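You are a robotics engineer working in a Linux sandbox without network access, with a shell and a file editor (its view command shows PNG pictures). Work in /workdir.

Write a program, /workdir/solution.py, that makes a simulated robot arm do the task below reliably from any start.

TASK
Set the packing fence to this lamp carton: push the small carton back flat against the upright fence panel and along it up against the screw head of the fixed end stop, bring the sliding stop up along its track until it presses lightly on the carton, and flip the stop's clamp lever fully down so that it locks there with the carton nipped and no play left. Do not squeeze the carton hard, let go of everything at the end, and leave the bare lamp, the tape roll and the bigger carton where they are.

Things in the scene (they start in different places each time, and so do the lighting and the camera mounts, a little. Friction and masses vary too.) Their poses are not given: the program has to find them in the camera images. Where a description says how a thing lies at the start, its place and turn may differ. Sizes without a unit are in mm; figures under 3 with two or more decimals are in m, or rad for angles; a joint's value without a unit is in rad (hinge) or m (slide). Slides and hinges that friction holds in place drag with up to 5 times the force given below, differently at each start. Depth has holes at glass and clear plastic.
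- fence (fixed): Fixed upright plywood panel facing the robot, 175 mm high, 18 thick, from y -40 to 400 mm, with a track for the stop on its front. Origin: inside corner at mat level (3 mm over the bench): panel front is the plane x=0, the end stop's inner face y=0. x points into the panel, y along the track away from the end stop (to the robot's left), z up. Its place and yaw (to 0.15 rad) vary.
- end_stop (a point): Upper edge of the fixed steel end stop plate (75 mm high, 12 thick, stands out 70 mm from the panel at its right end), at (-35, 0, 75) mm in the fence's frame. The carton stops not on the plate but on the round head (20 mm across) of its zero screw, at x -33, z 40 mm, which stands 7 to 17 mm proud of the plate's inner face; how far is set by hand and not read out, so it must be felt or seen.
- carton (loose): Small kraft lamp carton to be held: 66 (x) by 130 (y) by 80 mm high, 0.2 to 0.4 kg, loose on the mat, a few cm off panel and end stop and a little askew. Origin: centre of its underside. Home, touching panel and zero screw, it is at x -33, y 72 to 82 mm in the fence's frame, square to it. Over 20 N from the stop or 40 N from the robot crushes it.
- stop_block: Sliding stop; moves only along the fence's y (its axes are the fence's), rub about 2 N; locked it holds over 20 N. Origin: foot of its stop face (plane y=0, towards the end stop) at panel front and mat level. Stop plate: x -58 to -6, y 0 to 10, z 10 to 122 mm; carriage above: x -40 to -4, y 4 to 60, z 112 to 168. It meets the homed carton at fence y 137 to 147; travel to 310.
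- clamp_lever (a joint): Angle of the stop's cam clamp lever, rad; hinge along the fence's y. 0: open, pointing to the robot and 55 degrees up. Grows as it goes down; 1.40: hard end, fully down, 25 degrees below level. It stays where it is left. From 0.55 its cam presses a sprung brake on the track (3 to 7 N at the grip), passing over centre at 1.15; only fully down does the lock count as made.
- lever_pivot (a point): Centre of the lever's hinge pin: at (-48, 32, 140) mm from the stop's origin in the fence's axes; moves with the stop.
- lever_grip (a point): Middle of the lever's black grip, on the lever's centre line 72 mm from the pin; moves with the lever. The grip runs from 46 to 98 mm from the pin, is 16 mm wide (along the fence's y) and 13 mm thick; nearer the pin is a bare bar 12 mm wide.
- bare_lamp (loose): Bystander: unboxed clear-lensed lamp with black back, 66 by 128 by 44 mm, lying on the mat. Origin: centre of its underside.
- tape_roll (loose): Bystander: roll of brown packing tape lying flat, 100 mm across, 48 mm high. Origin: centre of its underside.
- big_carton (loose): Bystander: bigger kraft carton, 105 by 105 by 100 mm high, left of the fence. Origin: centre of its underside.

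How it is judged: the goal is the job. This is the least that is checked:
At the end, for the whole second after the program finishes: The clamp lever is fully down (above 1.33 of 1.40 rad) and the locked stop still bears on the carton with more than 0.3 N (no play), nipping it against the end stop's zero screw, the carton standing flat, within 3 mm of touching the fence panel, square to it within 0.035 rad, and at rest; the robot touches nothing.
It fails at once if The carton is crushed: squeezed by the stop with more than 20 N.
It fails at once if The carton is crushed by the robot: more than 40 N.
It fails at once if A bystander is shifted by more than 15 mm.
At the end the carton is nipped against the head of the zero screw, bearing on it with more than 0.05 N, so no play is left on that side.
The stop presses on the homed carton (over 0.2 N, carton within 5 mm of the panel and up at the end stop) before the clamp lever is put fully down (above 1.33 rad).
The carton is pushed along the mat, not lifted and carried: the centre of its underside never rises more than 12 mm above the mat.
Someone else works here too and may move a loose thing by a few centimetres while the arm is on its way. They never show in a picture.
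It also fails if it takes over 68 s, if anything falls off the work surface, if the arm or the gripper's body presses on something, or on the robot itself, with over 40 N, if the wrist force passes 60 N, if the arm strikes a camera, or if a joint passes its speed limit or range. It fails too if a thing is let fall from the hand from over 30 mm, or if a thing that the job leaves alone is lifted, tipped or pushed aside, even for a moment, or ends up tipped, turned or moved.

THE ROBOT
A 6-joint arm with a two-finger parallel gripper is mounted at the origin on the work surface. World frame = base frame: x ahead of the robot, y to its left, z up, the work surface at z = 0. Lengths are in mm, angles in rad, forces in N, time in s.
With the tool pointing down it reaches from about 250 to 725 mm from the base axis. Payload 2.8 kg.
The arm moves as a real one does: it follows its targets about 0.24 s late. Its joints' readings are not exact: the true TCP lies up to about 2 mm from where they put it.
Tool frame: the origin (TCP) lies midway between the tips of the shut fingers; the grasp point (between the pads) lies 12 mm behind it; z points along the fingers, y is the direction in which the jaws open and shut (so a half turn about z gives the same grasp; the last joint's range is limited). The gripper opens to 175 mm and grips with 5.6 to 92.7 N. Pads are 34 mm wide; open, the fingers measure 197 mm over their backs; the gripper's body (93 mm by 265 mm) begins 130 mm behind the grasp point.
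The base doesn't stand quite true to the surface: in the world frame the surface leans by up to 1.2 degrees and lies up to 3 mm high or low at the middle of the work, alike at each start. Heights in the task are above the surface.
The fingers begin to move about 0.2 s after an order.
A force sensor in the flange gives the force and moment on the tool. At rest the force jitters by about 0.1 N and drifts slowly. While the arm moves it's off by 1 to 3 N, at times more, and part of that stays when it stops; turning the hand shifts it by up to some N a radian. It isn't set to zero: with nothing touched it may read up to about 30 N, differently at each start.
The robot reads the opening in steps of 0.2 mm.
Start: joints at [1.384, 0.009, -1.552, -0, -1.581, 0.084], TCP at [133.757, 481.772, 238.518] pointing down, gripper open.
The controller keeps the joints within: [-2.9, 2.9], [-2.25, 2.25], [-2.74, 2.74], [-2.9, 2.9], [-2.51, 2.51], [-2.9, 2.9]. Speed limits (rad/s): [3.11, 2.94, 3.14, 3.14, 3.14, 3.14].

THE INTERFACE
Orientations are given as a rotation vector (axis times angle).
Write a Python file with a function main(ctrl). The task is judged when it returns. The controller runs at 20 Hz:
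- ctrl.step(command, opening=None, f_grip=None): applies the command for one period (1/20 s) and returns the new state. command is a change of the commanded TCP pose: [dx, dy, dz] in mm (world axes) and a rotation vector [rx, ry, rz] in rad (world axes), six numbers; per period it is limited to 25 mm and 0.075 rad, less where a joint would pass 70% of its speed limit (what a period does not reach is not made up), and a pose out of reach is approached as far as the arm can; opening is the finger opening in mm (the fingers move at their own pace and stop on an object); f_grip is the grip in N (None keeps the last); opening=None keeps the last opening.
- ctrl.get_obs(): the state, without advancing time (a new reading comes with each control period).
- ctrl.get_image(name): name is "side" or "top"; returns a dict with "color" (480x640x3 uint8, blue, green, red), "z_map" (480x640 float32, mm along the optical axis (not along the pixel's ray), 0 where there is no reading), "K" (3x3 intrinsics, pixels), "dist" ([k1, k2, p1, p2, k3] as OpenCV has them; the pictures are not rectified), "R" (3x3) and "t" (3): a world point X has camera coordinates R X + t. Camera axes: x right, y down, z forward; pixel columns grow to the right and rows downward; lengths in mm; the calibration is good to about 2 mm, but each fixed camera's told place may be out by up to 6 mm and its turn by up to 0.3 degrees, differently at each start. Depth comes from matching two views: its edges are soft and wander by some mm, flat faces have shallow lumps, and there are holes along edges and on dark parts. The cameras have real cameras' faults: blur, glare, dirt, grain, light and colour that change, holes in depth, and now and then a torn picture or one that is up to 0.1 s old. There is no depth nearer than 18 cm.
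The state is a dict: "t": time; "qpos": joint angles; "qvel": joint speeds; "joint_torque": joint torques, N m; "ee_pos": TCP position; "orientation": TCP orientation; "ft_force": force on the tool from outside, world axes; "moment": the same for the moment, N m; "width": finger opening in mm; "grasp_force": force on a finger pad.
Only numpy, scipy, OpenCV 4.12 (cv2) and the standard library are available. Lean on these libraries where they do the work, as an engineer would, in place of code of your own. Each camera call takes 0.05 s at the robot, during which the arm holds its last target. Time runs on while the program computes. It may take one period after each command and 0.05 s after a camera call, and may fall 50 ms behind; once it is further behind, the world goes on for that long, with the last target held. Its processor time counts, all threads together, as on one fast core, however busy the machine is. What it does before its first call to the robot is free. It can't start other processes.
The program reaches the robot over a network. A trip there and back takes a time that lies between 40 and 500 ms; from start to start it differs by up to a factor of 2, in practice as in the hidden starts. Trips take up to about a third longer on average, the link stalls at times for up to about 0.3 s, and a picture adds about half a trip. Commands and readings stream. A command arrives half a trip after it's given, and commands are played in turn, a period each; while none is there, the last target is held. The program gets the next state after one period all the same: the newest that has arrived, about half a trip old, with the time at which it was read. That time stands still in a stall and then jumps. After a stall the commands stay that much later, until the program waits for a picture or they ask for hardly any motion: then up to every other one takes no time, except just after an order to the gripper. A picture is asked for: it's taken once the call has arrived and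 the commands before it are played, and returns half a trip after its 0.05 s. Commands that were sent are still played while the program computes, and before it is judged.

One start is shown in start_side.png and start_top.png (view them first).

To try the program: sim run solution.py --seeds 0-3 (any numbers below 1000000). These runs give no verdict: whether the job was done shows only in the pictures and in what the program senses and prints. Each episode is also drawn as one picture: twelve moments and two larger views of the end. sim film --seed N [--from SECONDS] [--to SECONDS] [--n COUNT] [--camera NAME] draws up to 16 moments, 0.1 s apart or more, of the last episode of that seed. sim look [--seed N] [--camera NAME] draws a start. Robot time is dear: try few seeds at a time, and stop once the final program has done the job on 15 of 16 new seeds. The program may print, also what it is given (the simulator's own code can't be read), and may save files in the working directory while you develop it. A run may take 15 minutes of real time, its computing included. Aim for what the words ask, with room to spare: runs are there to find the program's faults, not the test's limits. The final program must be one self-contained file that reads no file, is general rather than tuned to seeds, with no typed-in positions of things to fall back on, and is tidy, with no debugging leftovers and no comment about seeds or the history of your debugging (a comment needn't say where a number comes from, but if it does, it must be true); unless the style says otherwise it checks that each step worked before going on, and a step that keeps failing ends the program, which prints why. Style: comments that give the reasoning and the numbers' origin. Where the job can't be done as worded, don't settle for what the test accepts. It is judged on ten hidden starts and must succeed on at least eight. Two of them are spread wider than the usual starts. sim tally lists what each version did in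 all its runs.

View /workdir/start_side.png

View /workdir/start_top.png

```bash
cd /workdir; ls -la; sim --help; nproc; python3 -V; python3 -c "import matplotlib; print(matplotlib.__version__)"
```

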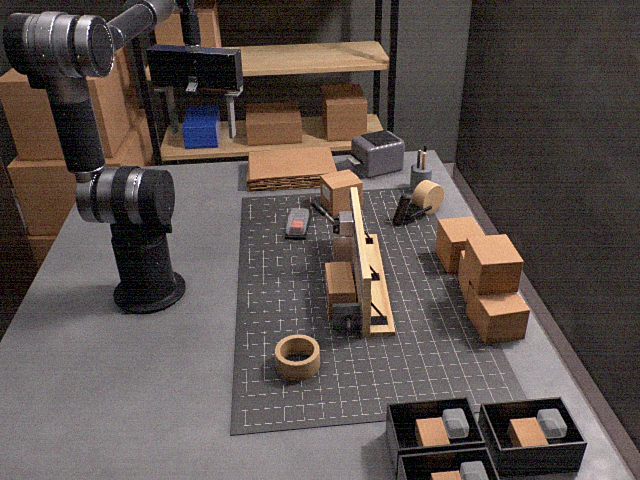

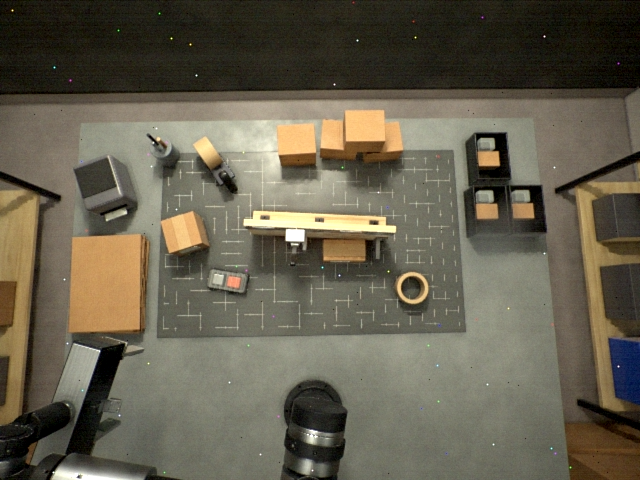

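```text
total 1124
drwxr-xr-x  3 agent agent   4096 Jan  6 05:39 .
drwxr-xr-x 23 root  root    4096 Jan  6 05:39 ..
drwxr-xr-x  2 agent agent   4096 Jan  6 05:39 pics
-rw-r--r--  1 agent agent 653762 Jan  1  1970 start_side.png
-rw-r--r--  1 agent agent 482870 Jan  1  1970 start_top.png
usage: sim [-h] {run,look,film,tally} ...

positional arguments:
  {run,look,film,tally}

options:
  -h, --help            show this help message and exit
4
Python 3.13.15
Traceback (most recent call last):
  File "<string>", line 1, in <module>
    import matplotlib; print(matplotlib.__version__)
    ^^^^^^^^^^^^^^^^^
ModuleNotFoundError: No module named 'matplotlib'
```

```bash
cd /workdir; sim run --help; sim look --help; sim film --help; ls pics
mkdir -p data; cat > grab.py <<'E'
import numpy as np, pickle, time, os
def main(ctrl):
    o=ctrl.get_obs(); print(o)
    out=[]
    for i in range(4):
        for n in ("top","side"):
            im=ctrl.get_image(n); out.append((n,im)); print(n, ctrl.get_obs()['t'])
    for n,im in out[:2]:
        print({k:v for k,v in im.items() if k not in('color','z_map')})
    pickle.dump((o,out),open('data/g_%d.pkl'%int(abs(out[0][1]['t'][0]*1000)),'wb'))
E
sim run grab.py --seeds 0-3; ls data pics
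```

```text
usage: sim run [-h] [--seeds SEEDS] [--film] program

positional arguments:
  program

options:
  -h, --help     show this help message and exit
  --seeds SEEDS
  --film
usage: sim look [-h] [--seed SEED] [--camera CAMERA]

options:
  -h, --help       show this help message and exit
  --seed SEED
  --camera CAMERA
usage: sim film [-h] [--seed SEED] [--from START] [--to STOP] [--n N]
                [--camera CAMERA]

options:
  -h, --help       show this help message and exit
  --seed SEED
  --from START
  --to STOP
  --n N
  --camera CAMERA
seed 0: ran (2.33 s)
  peaks (forces smoothed over 0.04 s; joint_speed as a share of its limit): {'wrist_N': 0.03, 'joint_speed': 0.0}
  printed:
    {'t': 0.0, 'qpos': array([ 1.38358281e+00,  8.91551724e-03, -1.55231559e+00,  1.08236728e-04,
           -1.58090556e+00,  8.35698029e-02]), 'qvel': array([ 3.95442678e-04, -3.13595683e-04,  8.02034148e-05, -4.99363724e-04,
           -1.60625842e-03, -3.95774272e-05]), 'joint_torque': array([ 3.66874490e-01, -2.56007540e+01,  3.14662720e+01, -1.15306112e+00,
            3.68958081e-02,  1.26045392e-02]), 'ee_pos': array([133.70899479, 481.7097293 , 238.24812133]), 'orientation': array([ 2.50073160e+00,  1.90109493e+00, -7.48501258e-04]), 'ft_force': array([  8.05815339,  15.29143983, -25.60063676]), 'moment': array([ 0.38697678, -0.48671432, -0.16784511]), 'grasp_force': 0.0, 'width': 174.93200000000002}
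    top 0.1083
    side 0.2333
    top 0.3583
    side 0.4833
    top 0.6083
    side 0.7167
    top 0.875
    side 1.0
    {'K': array([[393.54,   0.  , 316.42],
           [  0.  , 393.06, 242.01],
           [  0.  ,   0.  ,   1.  ]]), 'dist': array([-0.05248,  0.06424,  0.00052,  0.00041, -0.0226 ]), 'R': array([[-0.00739587, -0.99993005,  0.00922966],
           [-0.98786655,  0.00587416, -0.15519397],
           [ 0.1551289 , -0.01026546, -0.9878409 ]]), 't': array([ -10.0945871 ,  518.27949519, 1202.3734805 ])}
    {'K': array([[604.5,   0. , 332.2],
           [  0. , 604.5, 239. ],
           [  0. ,   0. ,   1. ]]), 'dist': array([0.0327, 0.    , 0.    , 0.    , 0.    ]), 'R': array([[ 0.99413984, -0.10587642,  0.02182106],
           [-0.03709967, -0.52375505, -0.85106067],
           [ 0.10153614,  0.84526377, -0.52461374]]), 't': array([-504.65285074,  133.44743396, 1579.63239167])}
seed 1: ran (2.73 s)
  peaks (forces smoothed over 0.04 s; joint_speed as a share of its limit): {'wrist_N': 0.03, 'joint_speed': 0.0}
  printed:
    {'t': 0.0, 'qpos': array([ 1.38359690e+00,  8.92842625e-03, -1.55233524e+00,  9.42157879e-05,
           -1.58090158e+00,  8.36070608e-02]), 'qvel': array([-1.98908392e-04,  1.05380370e-04,  2.06968252e-04, -1.77426426e-04,
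            4.76350821e-05,  7.10357132e-04]), 'joint_torque': array([ 3.73700208e-01, -2.56420290e+01,  3.14818507e+01, -1.14838667e+00,
            7.16781466e-02,  2.93256809e-02]), 'ee_pos': array([133.70652234, 481.70372879, 238.23267152]), 'orientation': array([ 2.50073022e+00,  1.90104790e+00, -7.67073690e-04]), 'ft_force': array([  2.22290726, -14.71775711,  -6.60524723]), 'moment': array([-0.15757625,  0.05464266, -0.15938427]), 'grasp_force': 0.0, 'width': 174.93200000000002}
    top 0.1333
    side 0.325
    top 0.5
    side 0.6833
    top 0.8583
    side 1.0333
    top 1.2167
    side 1.3917
    {'K': array([[393.54,   0.  , 316.42],
           [  0.  , 393.06, 242.01],
           [  0.  ,   0.  ,   1.  ]]), 'dist': array([-0.05248,  0.06424,  0.00052,  0.00041, -0.0226 ]), 'R': array([[-0.01996512, -0.99979488,  0.00340376],
           [-0.98626871,  0.01913656, -0.16403604],
           [ 0.16393725, -0.00663202, -0.98644847]]), 't': array([  11.68511459,  514.64539871, 1221.19685294])}
    {'K': array([[604.5,   0. , 332.2],
           [  0. , 604.5, 239. ],
           [  0. ,   0. ,   1. ]]), 'dist': array([0.0327, 0.    , 0.    , 0.    , 0.    ]), 'R': array([[ 0.99206011, -0.12538424, -0.00977387],
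           [-0.07515071, -0.5286984 , -0.84547642],
           [ 0.10084199,  0.83949794, -0.53392331]]), 't': array([-496.97245013,  154.45978481, 1576.72466994])}
seed 2: ran (2.85 s)
  peaks (forces smoothed over 0.04 s; joint_speed as a share of its limit): {'wrist_N': 0.03, 'joint_speed': 0.0}
  printed:
    {'t': 0.0, 'qpos': array([ 1.38361586e+00,  8.92890839e-03, -1.55232618e+00,  1.06923183e-04,
           -1.58091691e+00,  8.36183614e-02]), 'qvel': array([-0.00030609, -0.00043124,  0.00148747,  0.00016845, -0.00036882,
           -0.00067156]), 'joint_torque': array([ 3.66987565e-01, -2.56697746e+01,  3.14650419e+01, -1.15368861e+00,
            3.97519047e-02, -2.26592853e-02]), 'ee_pos': array([133.69182364, 481.70466091, 238.23627924]), 'orientation': array([ 2.50072673e+00,  1.90106060e+00, -7.88302363e-04]), 'ft_force': array([ -0.60424257,  -5.49329198, -22.00702731]), 'moment': array([ 0.16886274,  0.31034002, -0.08063441]), 'grasp_force': 0.0, 'width': 174.93200000000002}
    top 0.2333
    side 0.425
    top 0.6083
    side 0.7833
    top 0.975
    side 1.1333
    top 1.325
    side 1.5083
    {'K': array([[393.54,   0.  , 316.42],
           [  0.  , 393.06, 242.01],
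           [  0.  ,   0.  ,   1.  ]]), 'dist': array([-0.05248,  0.06424,  0.00052,  0.00041, -0.0226 ]), 'R': array([[ 0.01406768, -0.99930069,  0.03464445],
           [-0.98711041, -0.01940355, -0.15886015],
           [ 0.15942128, -0.0319631 , -0.98669307]]), 't': array([ -22.42024429,  521.00512373, 1227.14692188])}
    {'K': array([[604.5,   0. , 332.2],
           [  0. , 604.5, 239. ],
           [  0. ,   0. ,   1. ]]), 'dist': array([0.0327, 0.    , 0.    , 0.    , 0.    ]), 'R': array([[ 0.99290306, -0.11600205,  0.02621125],
           [-0.04179063, -0.54666844, -0.83630566],
           [ 0.11134203,  0.82927507, -0.54763657]]), 't': array([-515.9545931 ,  130.81505167, 1581.95315315])}
seed 3: ran (2.44 s)
  peaks (forces smoothed over 0.04 s; joint_speed as a share of its limit): {'wrist_N': 0.03, 'joint_speed': 0.0}
  printed:
    {'t': 0.0, 'qpos': array([ 1.38360220e+00,  8.92637390e-03, -1.55234025e+00,  1.05322423e-04,
           -1.58088262e+00,  8.35996388e-02]), 'qvel': array([-0.00044763,  0.0003833 ,  0.00103497,  0.00033954, -0.0010594 ,
           -0.00046972]), 'joint_torque': array([ 3.40643072e-01, -2.57163899e+01,  3.14579508e+01, -1.11837546e+00,
            5.46051642e-02, -4.49980574e-03]), 'ee_pos': array([133.70061126, 481.71098545, 238.23065   ]), 'orientation': array([ 2.50073313e+00,  1.90107541e+00, -7.60091088e-04]), 'ft_force': array([7.26020293, 0.077727  , 0.88684881]), 'moment': array([-0.0004371 , -0.09477977, -0.04700286]), 'grasp_force': 0.0, 'width': 174.93200000000002}
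    top 0.1083
    side 0.25
    top 0.3917
    side 0.5417
    top 0.6917
    side 0.8333
    top 0.9583
    side 1.1083
    {'K': array([[393.54,   0.  , 316.42],
           [  0.  , 393.06, 242.01],
           [  0.  ,   0.  ,   1.  ]]), 'dist': array([-0.05248,  0.06424,  0.00052,  0.00041, -0.0226 ]), 'R': array([[ 2.33262345e-02, -9.99727862e-01,  2.97218135e-04],
           [-9.91328390e-01, -2.31687086e-02, -1.29349273e-01],
           [ 1.29320958e-01,  2.72259070e-03, -9.91599051e-01]]), 't': array([   2.00600988,  496.92424734, 1241.72362156])}
    {'K': array([[604.5,   0. , 332.2],
           [  0. , 604.5, 239. ],
           [  0. ,   0. ,   1. ]]), 'dist': array([0.0327, 0.    , 0.    , 0.    , 0.    ]), 'R': array([[ 0.99320012, -0.11402155,  0.02350749],
           [-0.0406679 , -0.52900008, -0.84764676],
           [ 0.10908546,  0.84092687, -0.53003996]]), 't': array([-493.64132254,  136.51084938, 1558.77255783])}
4 run
data:
g_10094.pkl
g_11685.pkl
g_2006.pkl
g_22420.pkl

pics:
```

```bash
cd /workdir; cat > v.py <<'E'
import numpy as np, pickle, cv2, glob
def cloud(im):
    h,w=im['z_map'].shape
    uv=np.stack(np.meshgrid(np.arange(w),np.arange(h)),-1).reshape(-1,1,2).astype(np.float32)
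    n=cv2.undistortPoints(uv,im['K'],im['dist']).reshape(h,w,2)
    z=im['z_map']
    P=np.dstack([n*z[...,None],z])
    W=(P-im['t'])@im['R']; W[z==0]=np.nan
    return W
if __name__=='__main__':
  rows={'top':[],'side':[]}
  for f in ['g_10094','g_11685','g_22420','g_2006']:
    o,out=pickle.load(open('data/%s.pkl'%f,'rb'))
    for n,im in out[:2]:
        W=cloud(im)
        sl=(slice(180,320),slice(200,440)) if n=='top' else (slice(160,360),slice(260,420))
        hm=cv2.applyColorMap(np.clip(np.nan_to_num(W[...,2])*1.3+10,0,255).astype(np.uint8),cv2.COLORMAP_TURBO); hm[im['z_map']==0]=0
        s=3.5 if n=='top' else 3
        rows[n].append(np.concatenate([cv2.resize(a[sl],None,fx=s,fy=s,interpolation=i) for a,i in((im['color'],cv2.INTER_CUBIC),(hm,0))],axis=1 if n=='top' else 0))
  cv2.imwrite('pics/t.png',np.vstack(rows['top']));cv2.imwrite('pics/s.png',np.hstack(rows['side']))
E
python3 v.py
```

View /workdir/pics/t.png

View /workdir/pics/s.png

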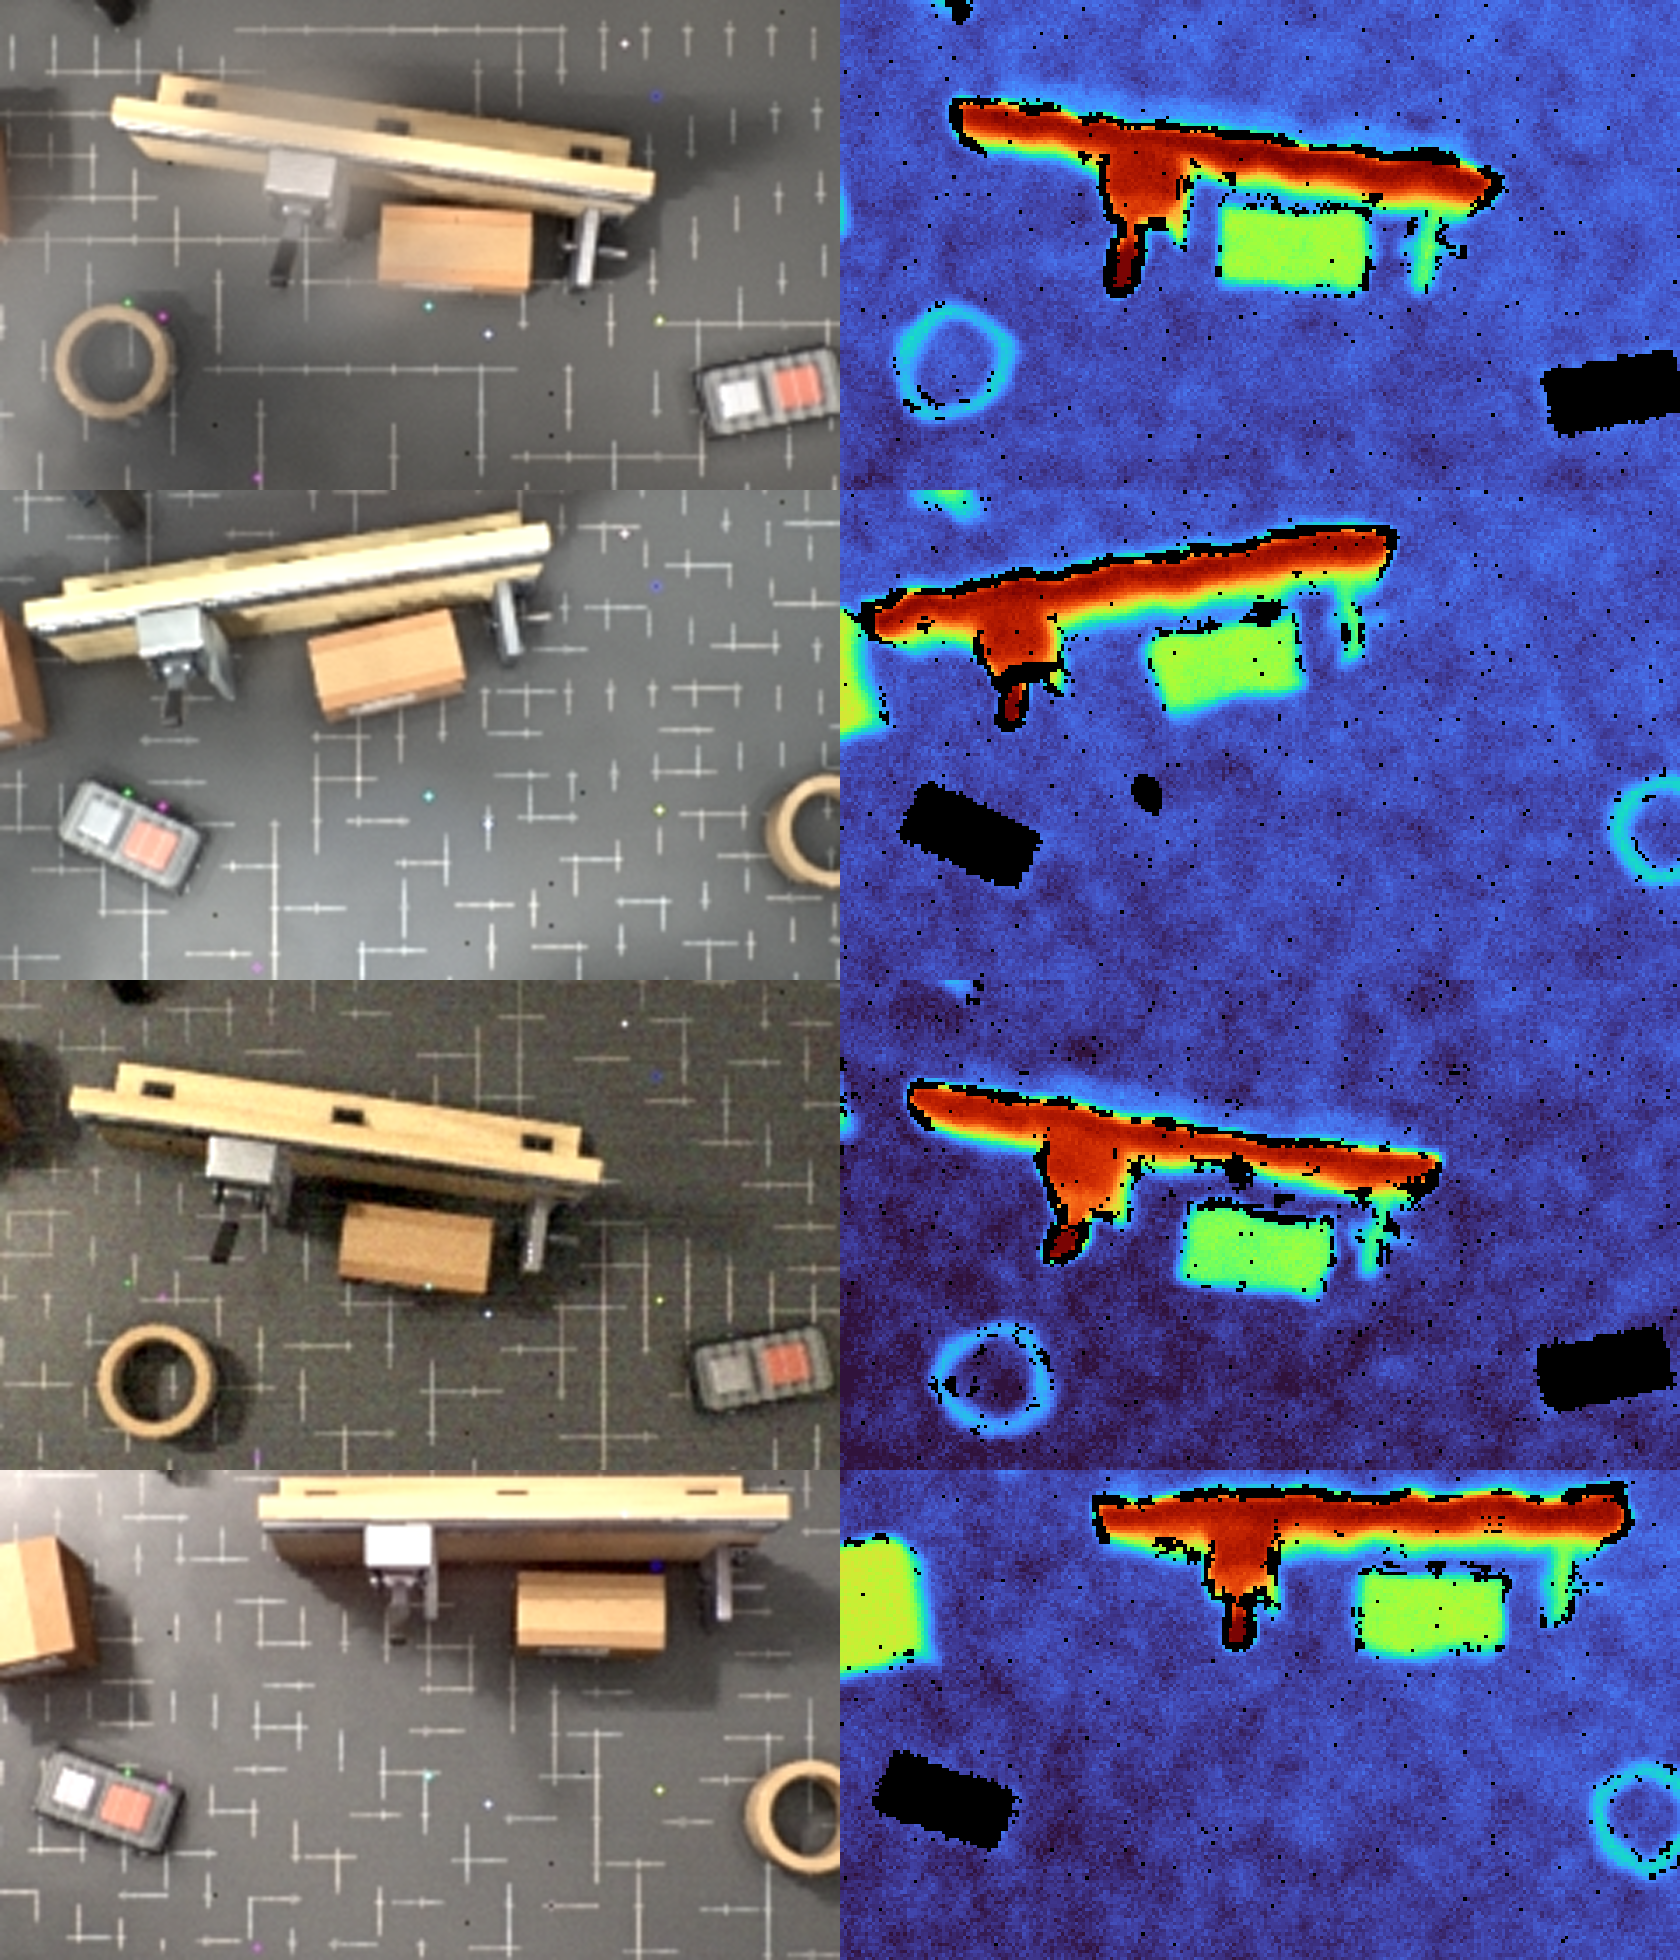

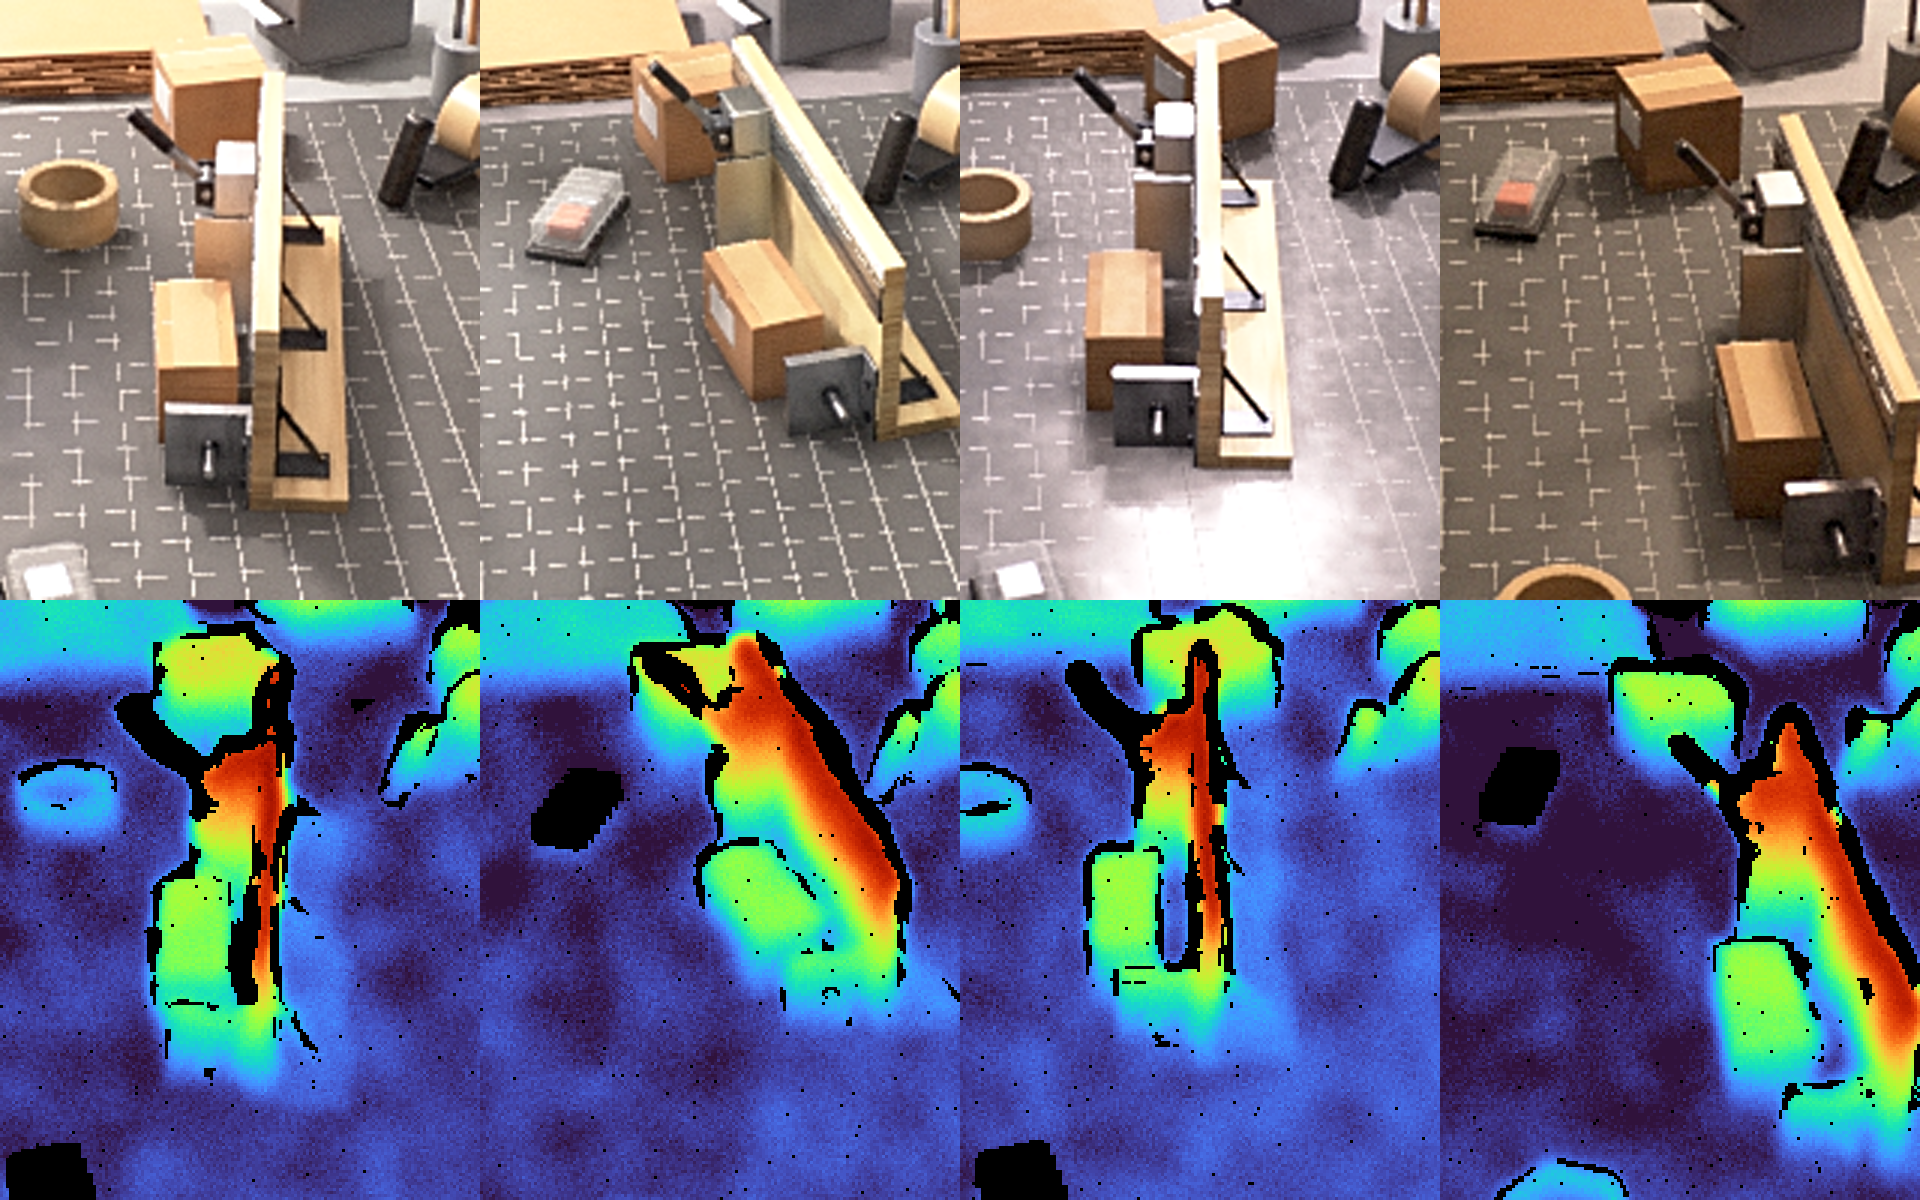

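```bash
cd /workdir; ls run 2>/dev/null; find . -newer start_top.png -type f | head -20; sim look --seed 0 --camera foo; cat > a.py <<'E'
from v import *
for f in ['g_10094','g_11685','g_22420','g_2006']:
    o,out=pickle.load(open('data/%s.pkl'%f,'rb'))
    for c in (0,1):
        Ws=[cloud(im) for n,im in out[c::2]]
        W=Ws[0]; m=(W[...,0]>250)&(W[...,0]<750)&(abs(W[...,1])<400)&(abs(W[...,2])<20)
        P=W[m]; A=np.c_[P[:,0]-500,P[:,1],np.ones(len(P))]; k=np.ones(len(P),bool)
        for i in range(6):
            s=np.linalg.lstsq(A[k],P[k,2],rcond=None)[0]; r=P[:,2]-A@s; k=abs(r)<2*r[k].std()+.5
        d=(Ws[1]-Ws[0])[...,2][m][k]
        print(f,out[c][0],s.round(4),r[k].std().round(2),np.nanstd(d).round(2), (-out[c][1]['R'].T@out[c][1]['t']).round())
o,out=pickle.load(open('data/g_10094.pkl','rb'))
a=np.mean([im['color'] for n,im in out[1::2]],0).astype(np.uint8)[20:170,130:280]
b=np.mean([im['color'] for n,im in out[0::2]],0).astype(np.uint8)[320:470,20:170]
cv2.imwrite('pics/g.png',cv2.resize(np.hstack([a,b]),None,fx=5,fy=5,interpolation=cv2.INTER_CUBIC))
E
python3 a.py
```

View /workdir/pics/g.png

```text
./v.py
./grab.py
./data/g_22420.pkl
./data/g_2006.pkl
./data/g_11685.pkl
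./data/g_10094.pkl
./pics/t.png
./pics/s.png
g_10094 top [ 1.1300e-02 -5.0000e-03  9.8306e+00] 3.04 4.22 [ 3.250e+02 -1.000e+00  1.268e+03]
g_10094 side [ 0.009  -0.0066  1.7756] 3.42 4.04 [  346. -1319.   953.]
g_11685 top [ 1.2000e-02 -3.0000e-03  8.6793e+00] 3.03 4.26 [ 308.   10. 1289.]
g_11685 side [ 0.0146 -0.0107  2.5475] 3.47 3.97 [  346. -1304.   968.]
g_22420 top [ 0.017  -0.0079  1.2562] 3.19 4.46 [ 319.   27. 1294.]
g_22420 side [ 1.9800e-02 -2.3000e-03  7.2814e+00] 3.67 4.01 [  342. -1300.   989.]
g_2006 top [ 0.0149 -0.0117  6.2032] 3.12 4.3 [ 332.   10. 1296.]
g_2006 side [ 0.0106 -0.0164 -3.6993] 3.87 4.07 [  326. -1295.   954.]
refused: cameras: side, top
```

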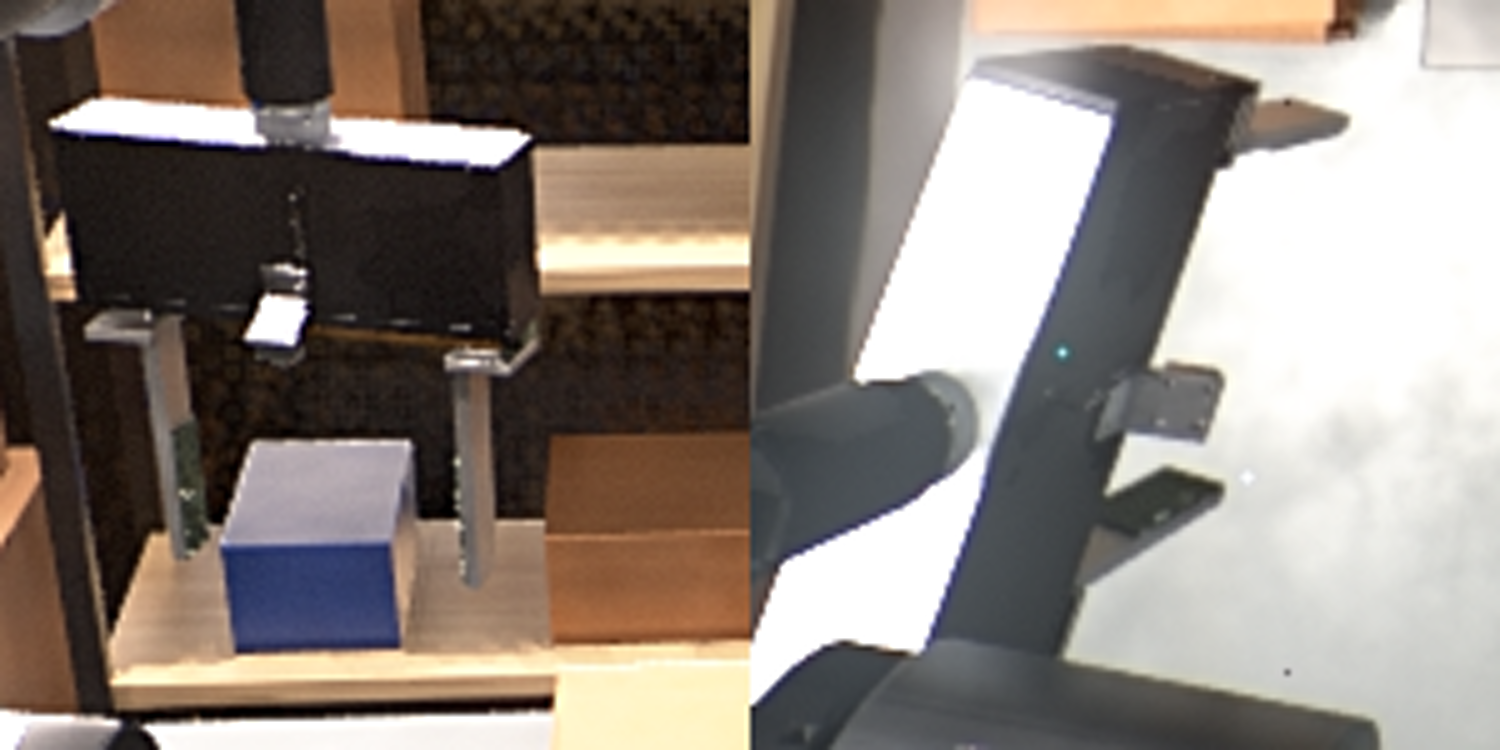

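```bash
cd /workdir; cat > per.py <<'E'
import cv2
import numpy as np
from scipy import ndimage, optimize
from scipy.spatial.transform import Rotation

PANEL_Y = (-40.0, 400.0)
CARTON = np.array([66.0, 130.0, 80.0])
class Abort(Exception): pass

class Frame:
    def __init__(self, rot, origin):
        self.rot, self.origin = rot, np.array(origin, float)
    def to_world(self, p): return np.asarray(p) @ self.rot.T + self.origin
    def from_world(self, p): return (np.asarray(p) - self.origin) @ self.rot

def fuse(shots):
    z = np.stack([s["z_map"] for s in shots])
    n = (z > 0).sum(0)
    z = np.sort(np.where(z > 0, z, np.inf), axis=0)
    lo = np.take_along_axis(z, np.maximum(n - 1, 0)[None] // 2, 0)[0]
    hi = np.take_along_axis(z, np.minimum(n // 2, len(shots)-1)[None], 0)[0]
    depth = np.where(2 * n >= len(shots), (lo + hi) / 2, np.nan)
    s = shots[0]
    rows, cols = depth.shape
    uv = np.dstack(np.meshgrid(np.arange(cols), np.arange(rows))).astype(np.float32)
    rays = cv2.undistortPoints(uv.reshape(-1, 1, 2), s["K"], s["dist"]).reshape(rows, cols, 2)
    return (np.dstack([rays * depth[..., None], depth]) - s["t"]) @ s["R"]

def fit_mat(cloud):
    p = cloud.reshape(-1, 3)[::3]
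    p = p[(p[:, 0] > 250) & (p[:, 0] < 725) & (abs(p[:, 1]) < 400) & (abs(p[:, 2]) < 25)]
    a = np.c_[p[:, 0] - 500, p[:, 1], np.ones(len(p))]
    keep = np.ones(len(p), bool)
    for _ in range(6):
        plane = np.linalg.lstsq(a[keep], p[keep, 2], rcond=None)[0]
        res = p[:, 2] - a @ plane
        keep = abs(res) < 2.2 * res[keep].std()
    return plane

def level(plane):
    n = np.array([-plane[0], -plane[1], 1.0])
    return Frame(Rotation.align_vectors([n/np.linalg.norm(n)], [[0, 0, 1]])[0].as_matrix(), [500, 0, plane[2]])

def find_fence(cloud, mat):
    p = mat.from_world(cloud)
    labels, count = ndimage.label(ndimage.binary_closing((p[..., 2] > 150) & (p[..., 2] < 195)))
    best=None
    for i in np.flatnonzero(np.bincount(labels.ravel())[1:] > 400) + 1:
        q = p[(labels == i) & (p[..., 2] > 150)]
        if abs(np.ptp(q[:, 1]) - 440) < 50 and np.ptp(q[:, 0]) < 190 and 250 < mat.to_world(q.mean(0))[0] < 725:
            best=q
    q=best
    top=q[q[:,2]>163]
    slope, x0 = 0, np.median(top[:,0])
    bins=np.floor(top[:,1]/10)
    far=np.array([[np.percentile(top[bins==b,0],85), top[bins==b,1].mean()] for b in np.unique(bins)[2:-2]])
    from scipy.stats import theilslopes
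    slope,x0=theilslopes(far[:,0],far[:,1])[:2]
    rot=Rotation.from_euler('z',-np.arctan(slope)).as_matrix()
    l=(q-[x0,0,0])@rot
    l=l[l[:,0]>-22]
    y0=np.mean(np.percentile(l[:,1],[1,99]))-180
    return Frame(mat.rot@rot, mat.to_world(np.array([x0,0,0])+rot@[-14,y0,0]))
E
cat > b.py <<'E'
from per import *
import pickle
def ortho(shots,fr,h,s=1.5):
    xs=np.arange(50,-150,-1/s); ys=np.arange(420,-60,-1/s)
    Y,X=np.meshgrid(ys,xs); P=fr.to_world(np.dstack([X,Y,X*0+h])).reshape(-1,3)
    im=shots[0]; uv=cv2.projectPoints(P,cv2.Rodrigues(im['R'])[0],im['t'],im['K'],im['dist'])[0].reshape(*X.shape,2).astype(np.float32)
    c=np.median([i['color'] for i in shots],0).astype(np.uint8)
    return cv2.remap(c,uv[...,0],uv[...,1],cv2.INTER_CUBIC)
def px(x,y,s=1.5): return int((420-y)*s),int((50-x)*s)
if __name__=='__main__':
  rows=[]
  for f in ['g_10094','g_11685','g_22420','g_2006']:
    o,out=pickle.load(open('data/%s.pkl'%f,'rb'))
    T=[im for n,im in out[0::2]]; S=[im for n,im in out[1::2]]
    c=fuse(T); fr=find_fence(c,level(fit_mat(c))); print(fr.origin.round(1),np.arctan2(fr.rot[1,0],fr.rot[0,0]).round(4))
    row=[ortho(T,fr,175)]
    for cl in (c,fuse(S)):
        if cl is not c: cl=cl-[0,0,fit_mat(cl)[2]-fit_mat(c)[2]]
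        p=fr.from_world(cl).reshape(-1,3); p=p[(p[:,0]>-150)&(p[:,0]<50)&(p[:,1]>-60)&(p[:,1]<420)]; p=p[np.argsort(p[:,2])]
        im=np.zeros_like(row[0]); col=cv2.applyColorMap(np.clip(p[:,2]*1.2+10,0,255).astype(np.uint8),cv2.COLORMAP_TURBO)[:,0]
        for a,k in zip(p,col): cv2.circle(im,px(a[0],a[1]),2,tuple(map(int,k)),-1)
        row.append(im)
    for im in row:
        cv2.rectangle(im,px(0,-40),px(18,400),(255,0,255)); cv2.rectangle(im,px(0,0),px(-70,-12),(255,0,255))
    rows.append(np.hstack(row))
  cv2.imwrite('pics/o.png',np.vstack(rows))
E
python3 b.py
```

View /workdir/pics/o.png

```text
[ 522.9 -166.9   10.9] -0.1293
[623.4 -79.6  10.5] 0.1384
[ 523.  -122.9    2.6] -0.1223
[ 626.  -259.1   11.4] 0.0237
```

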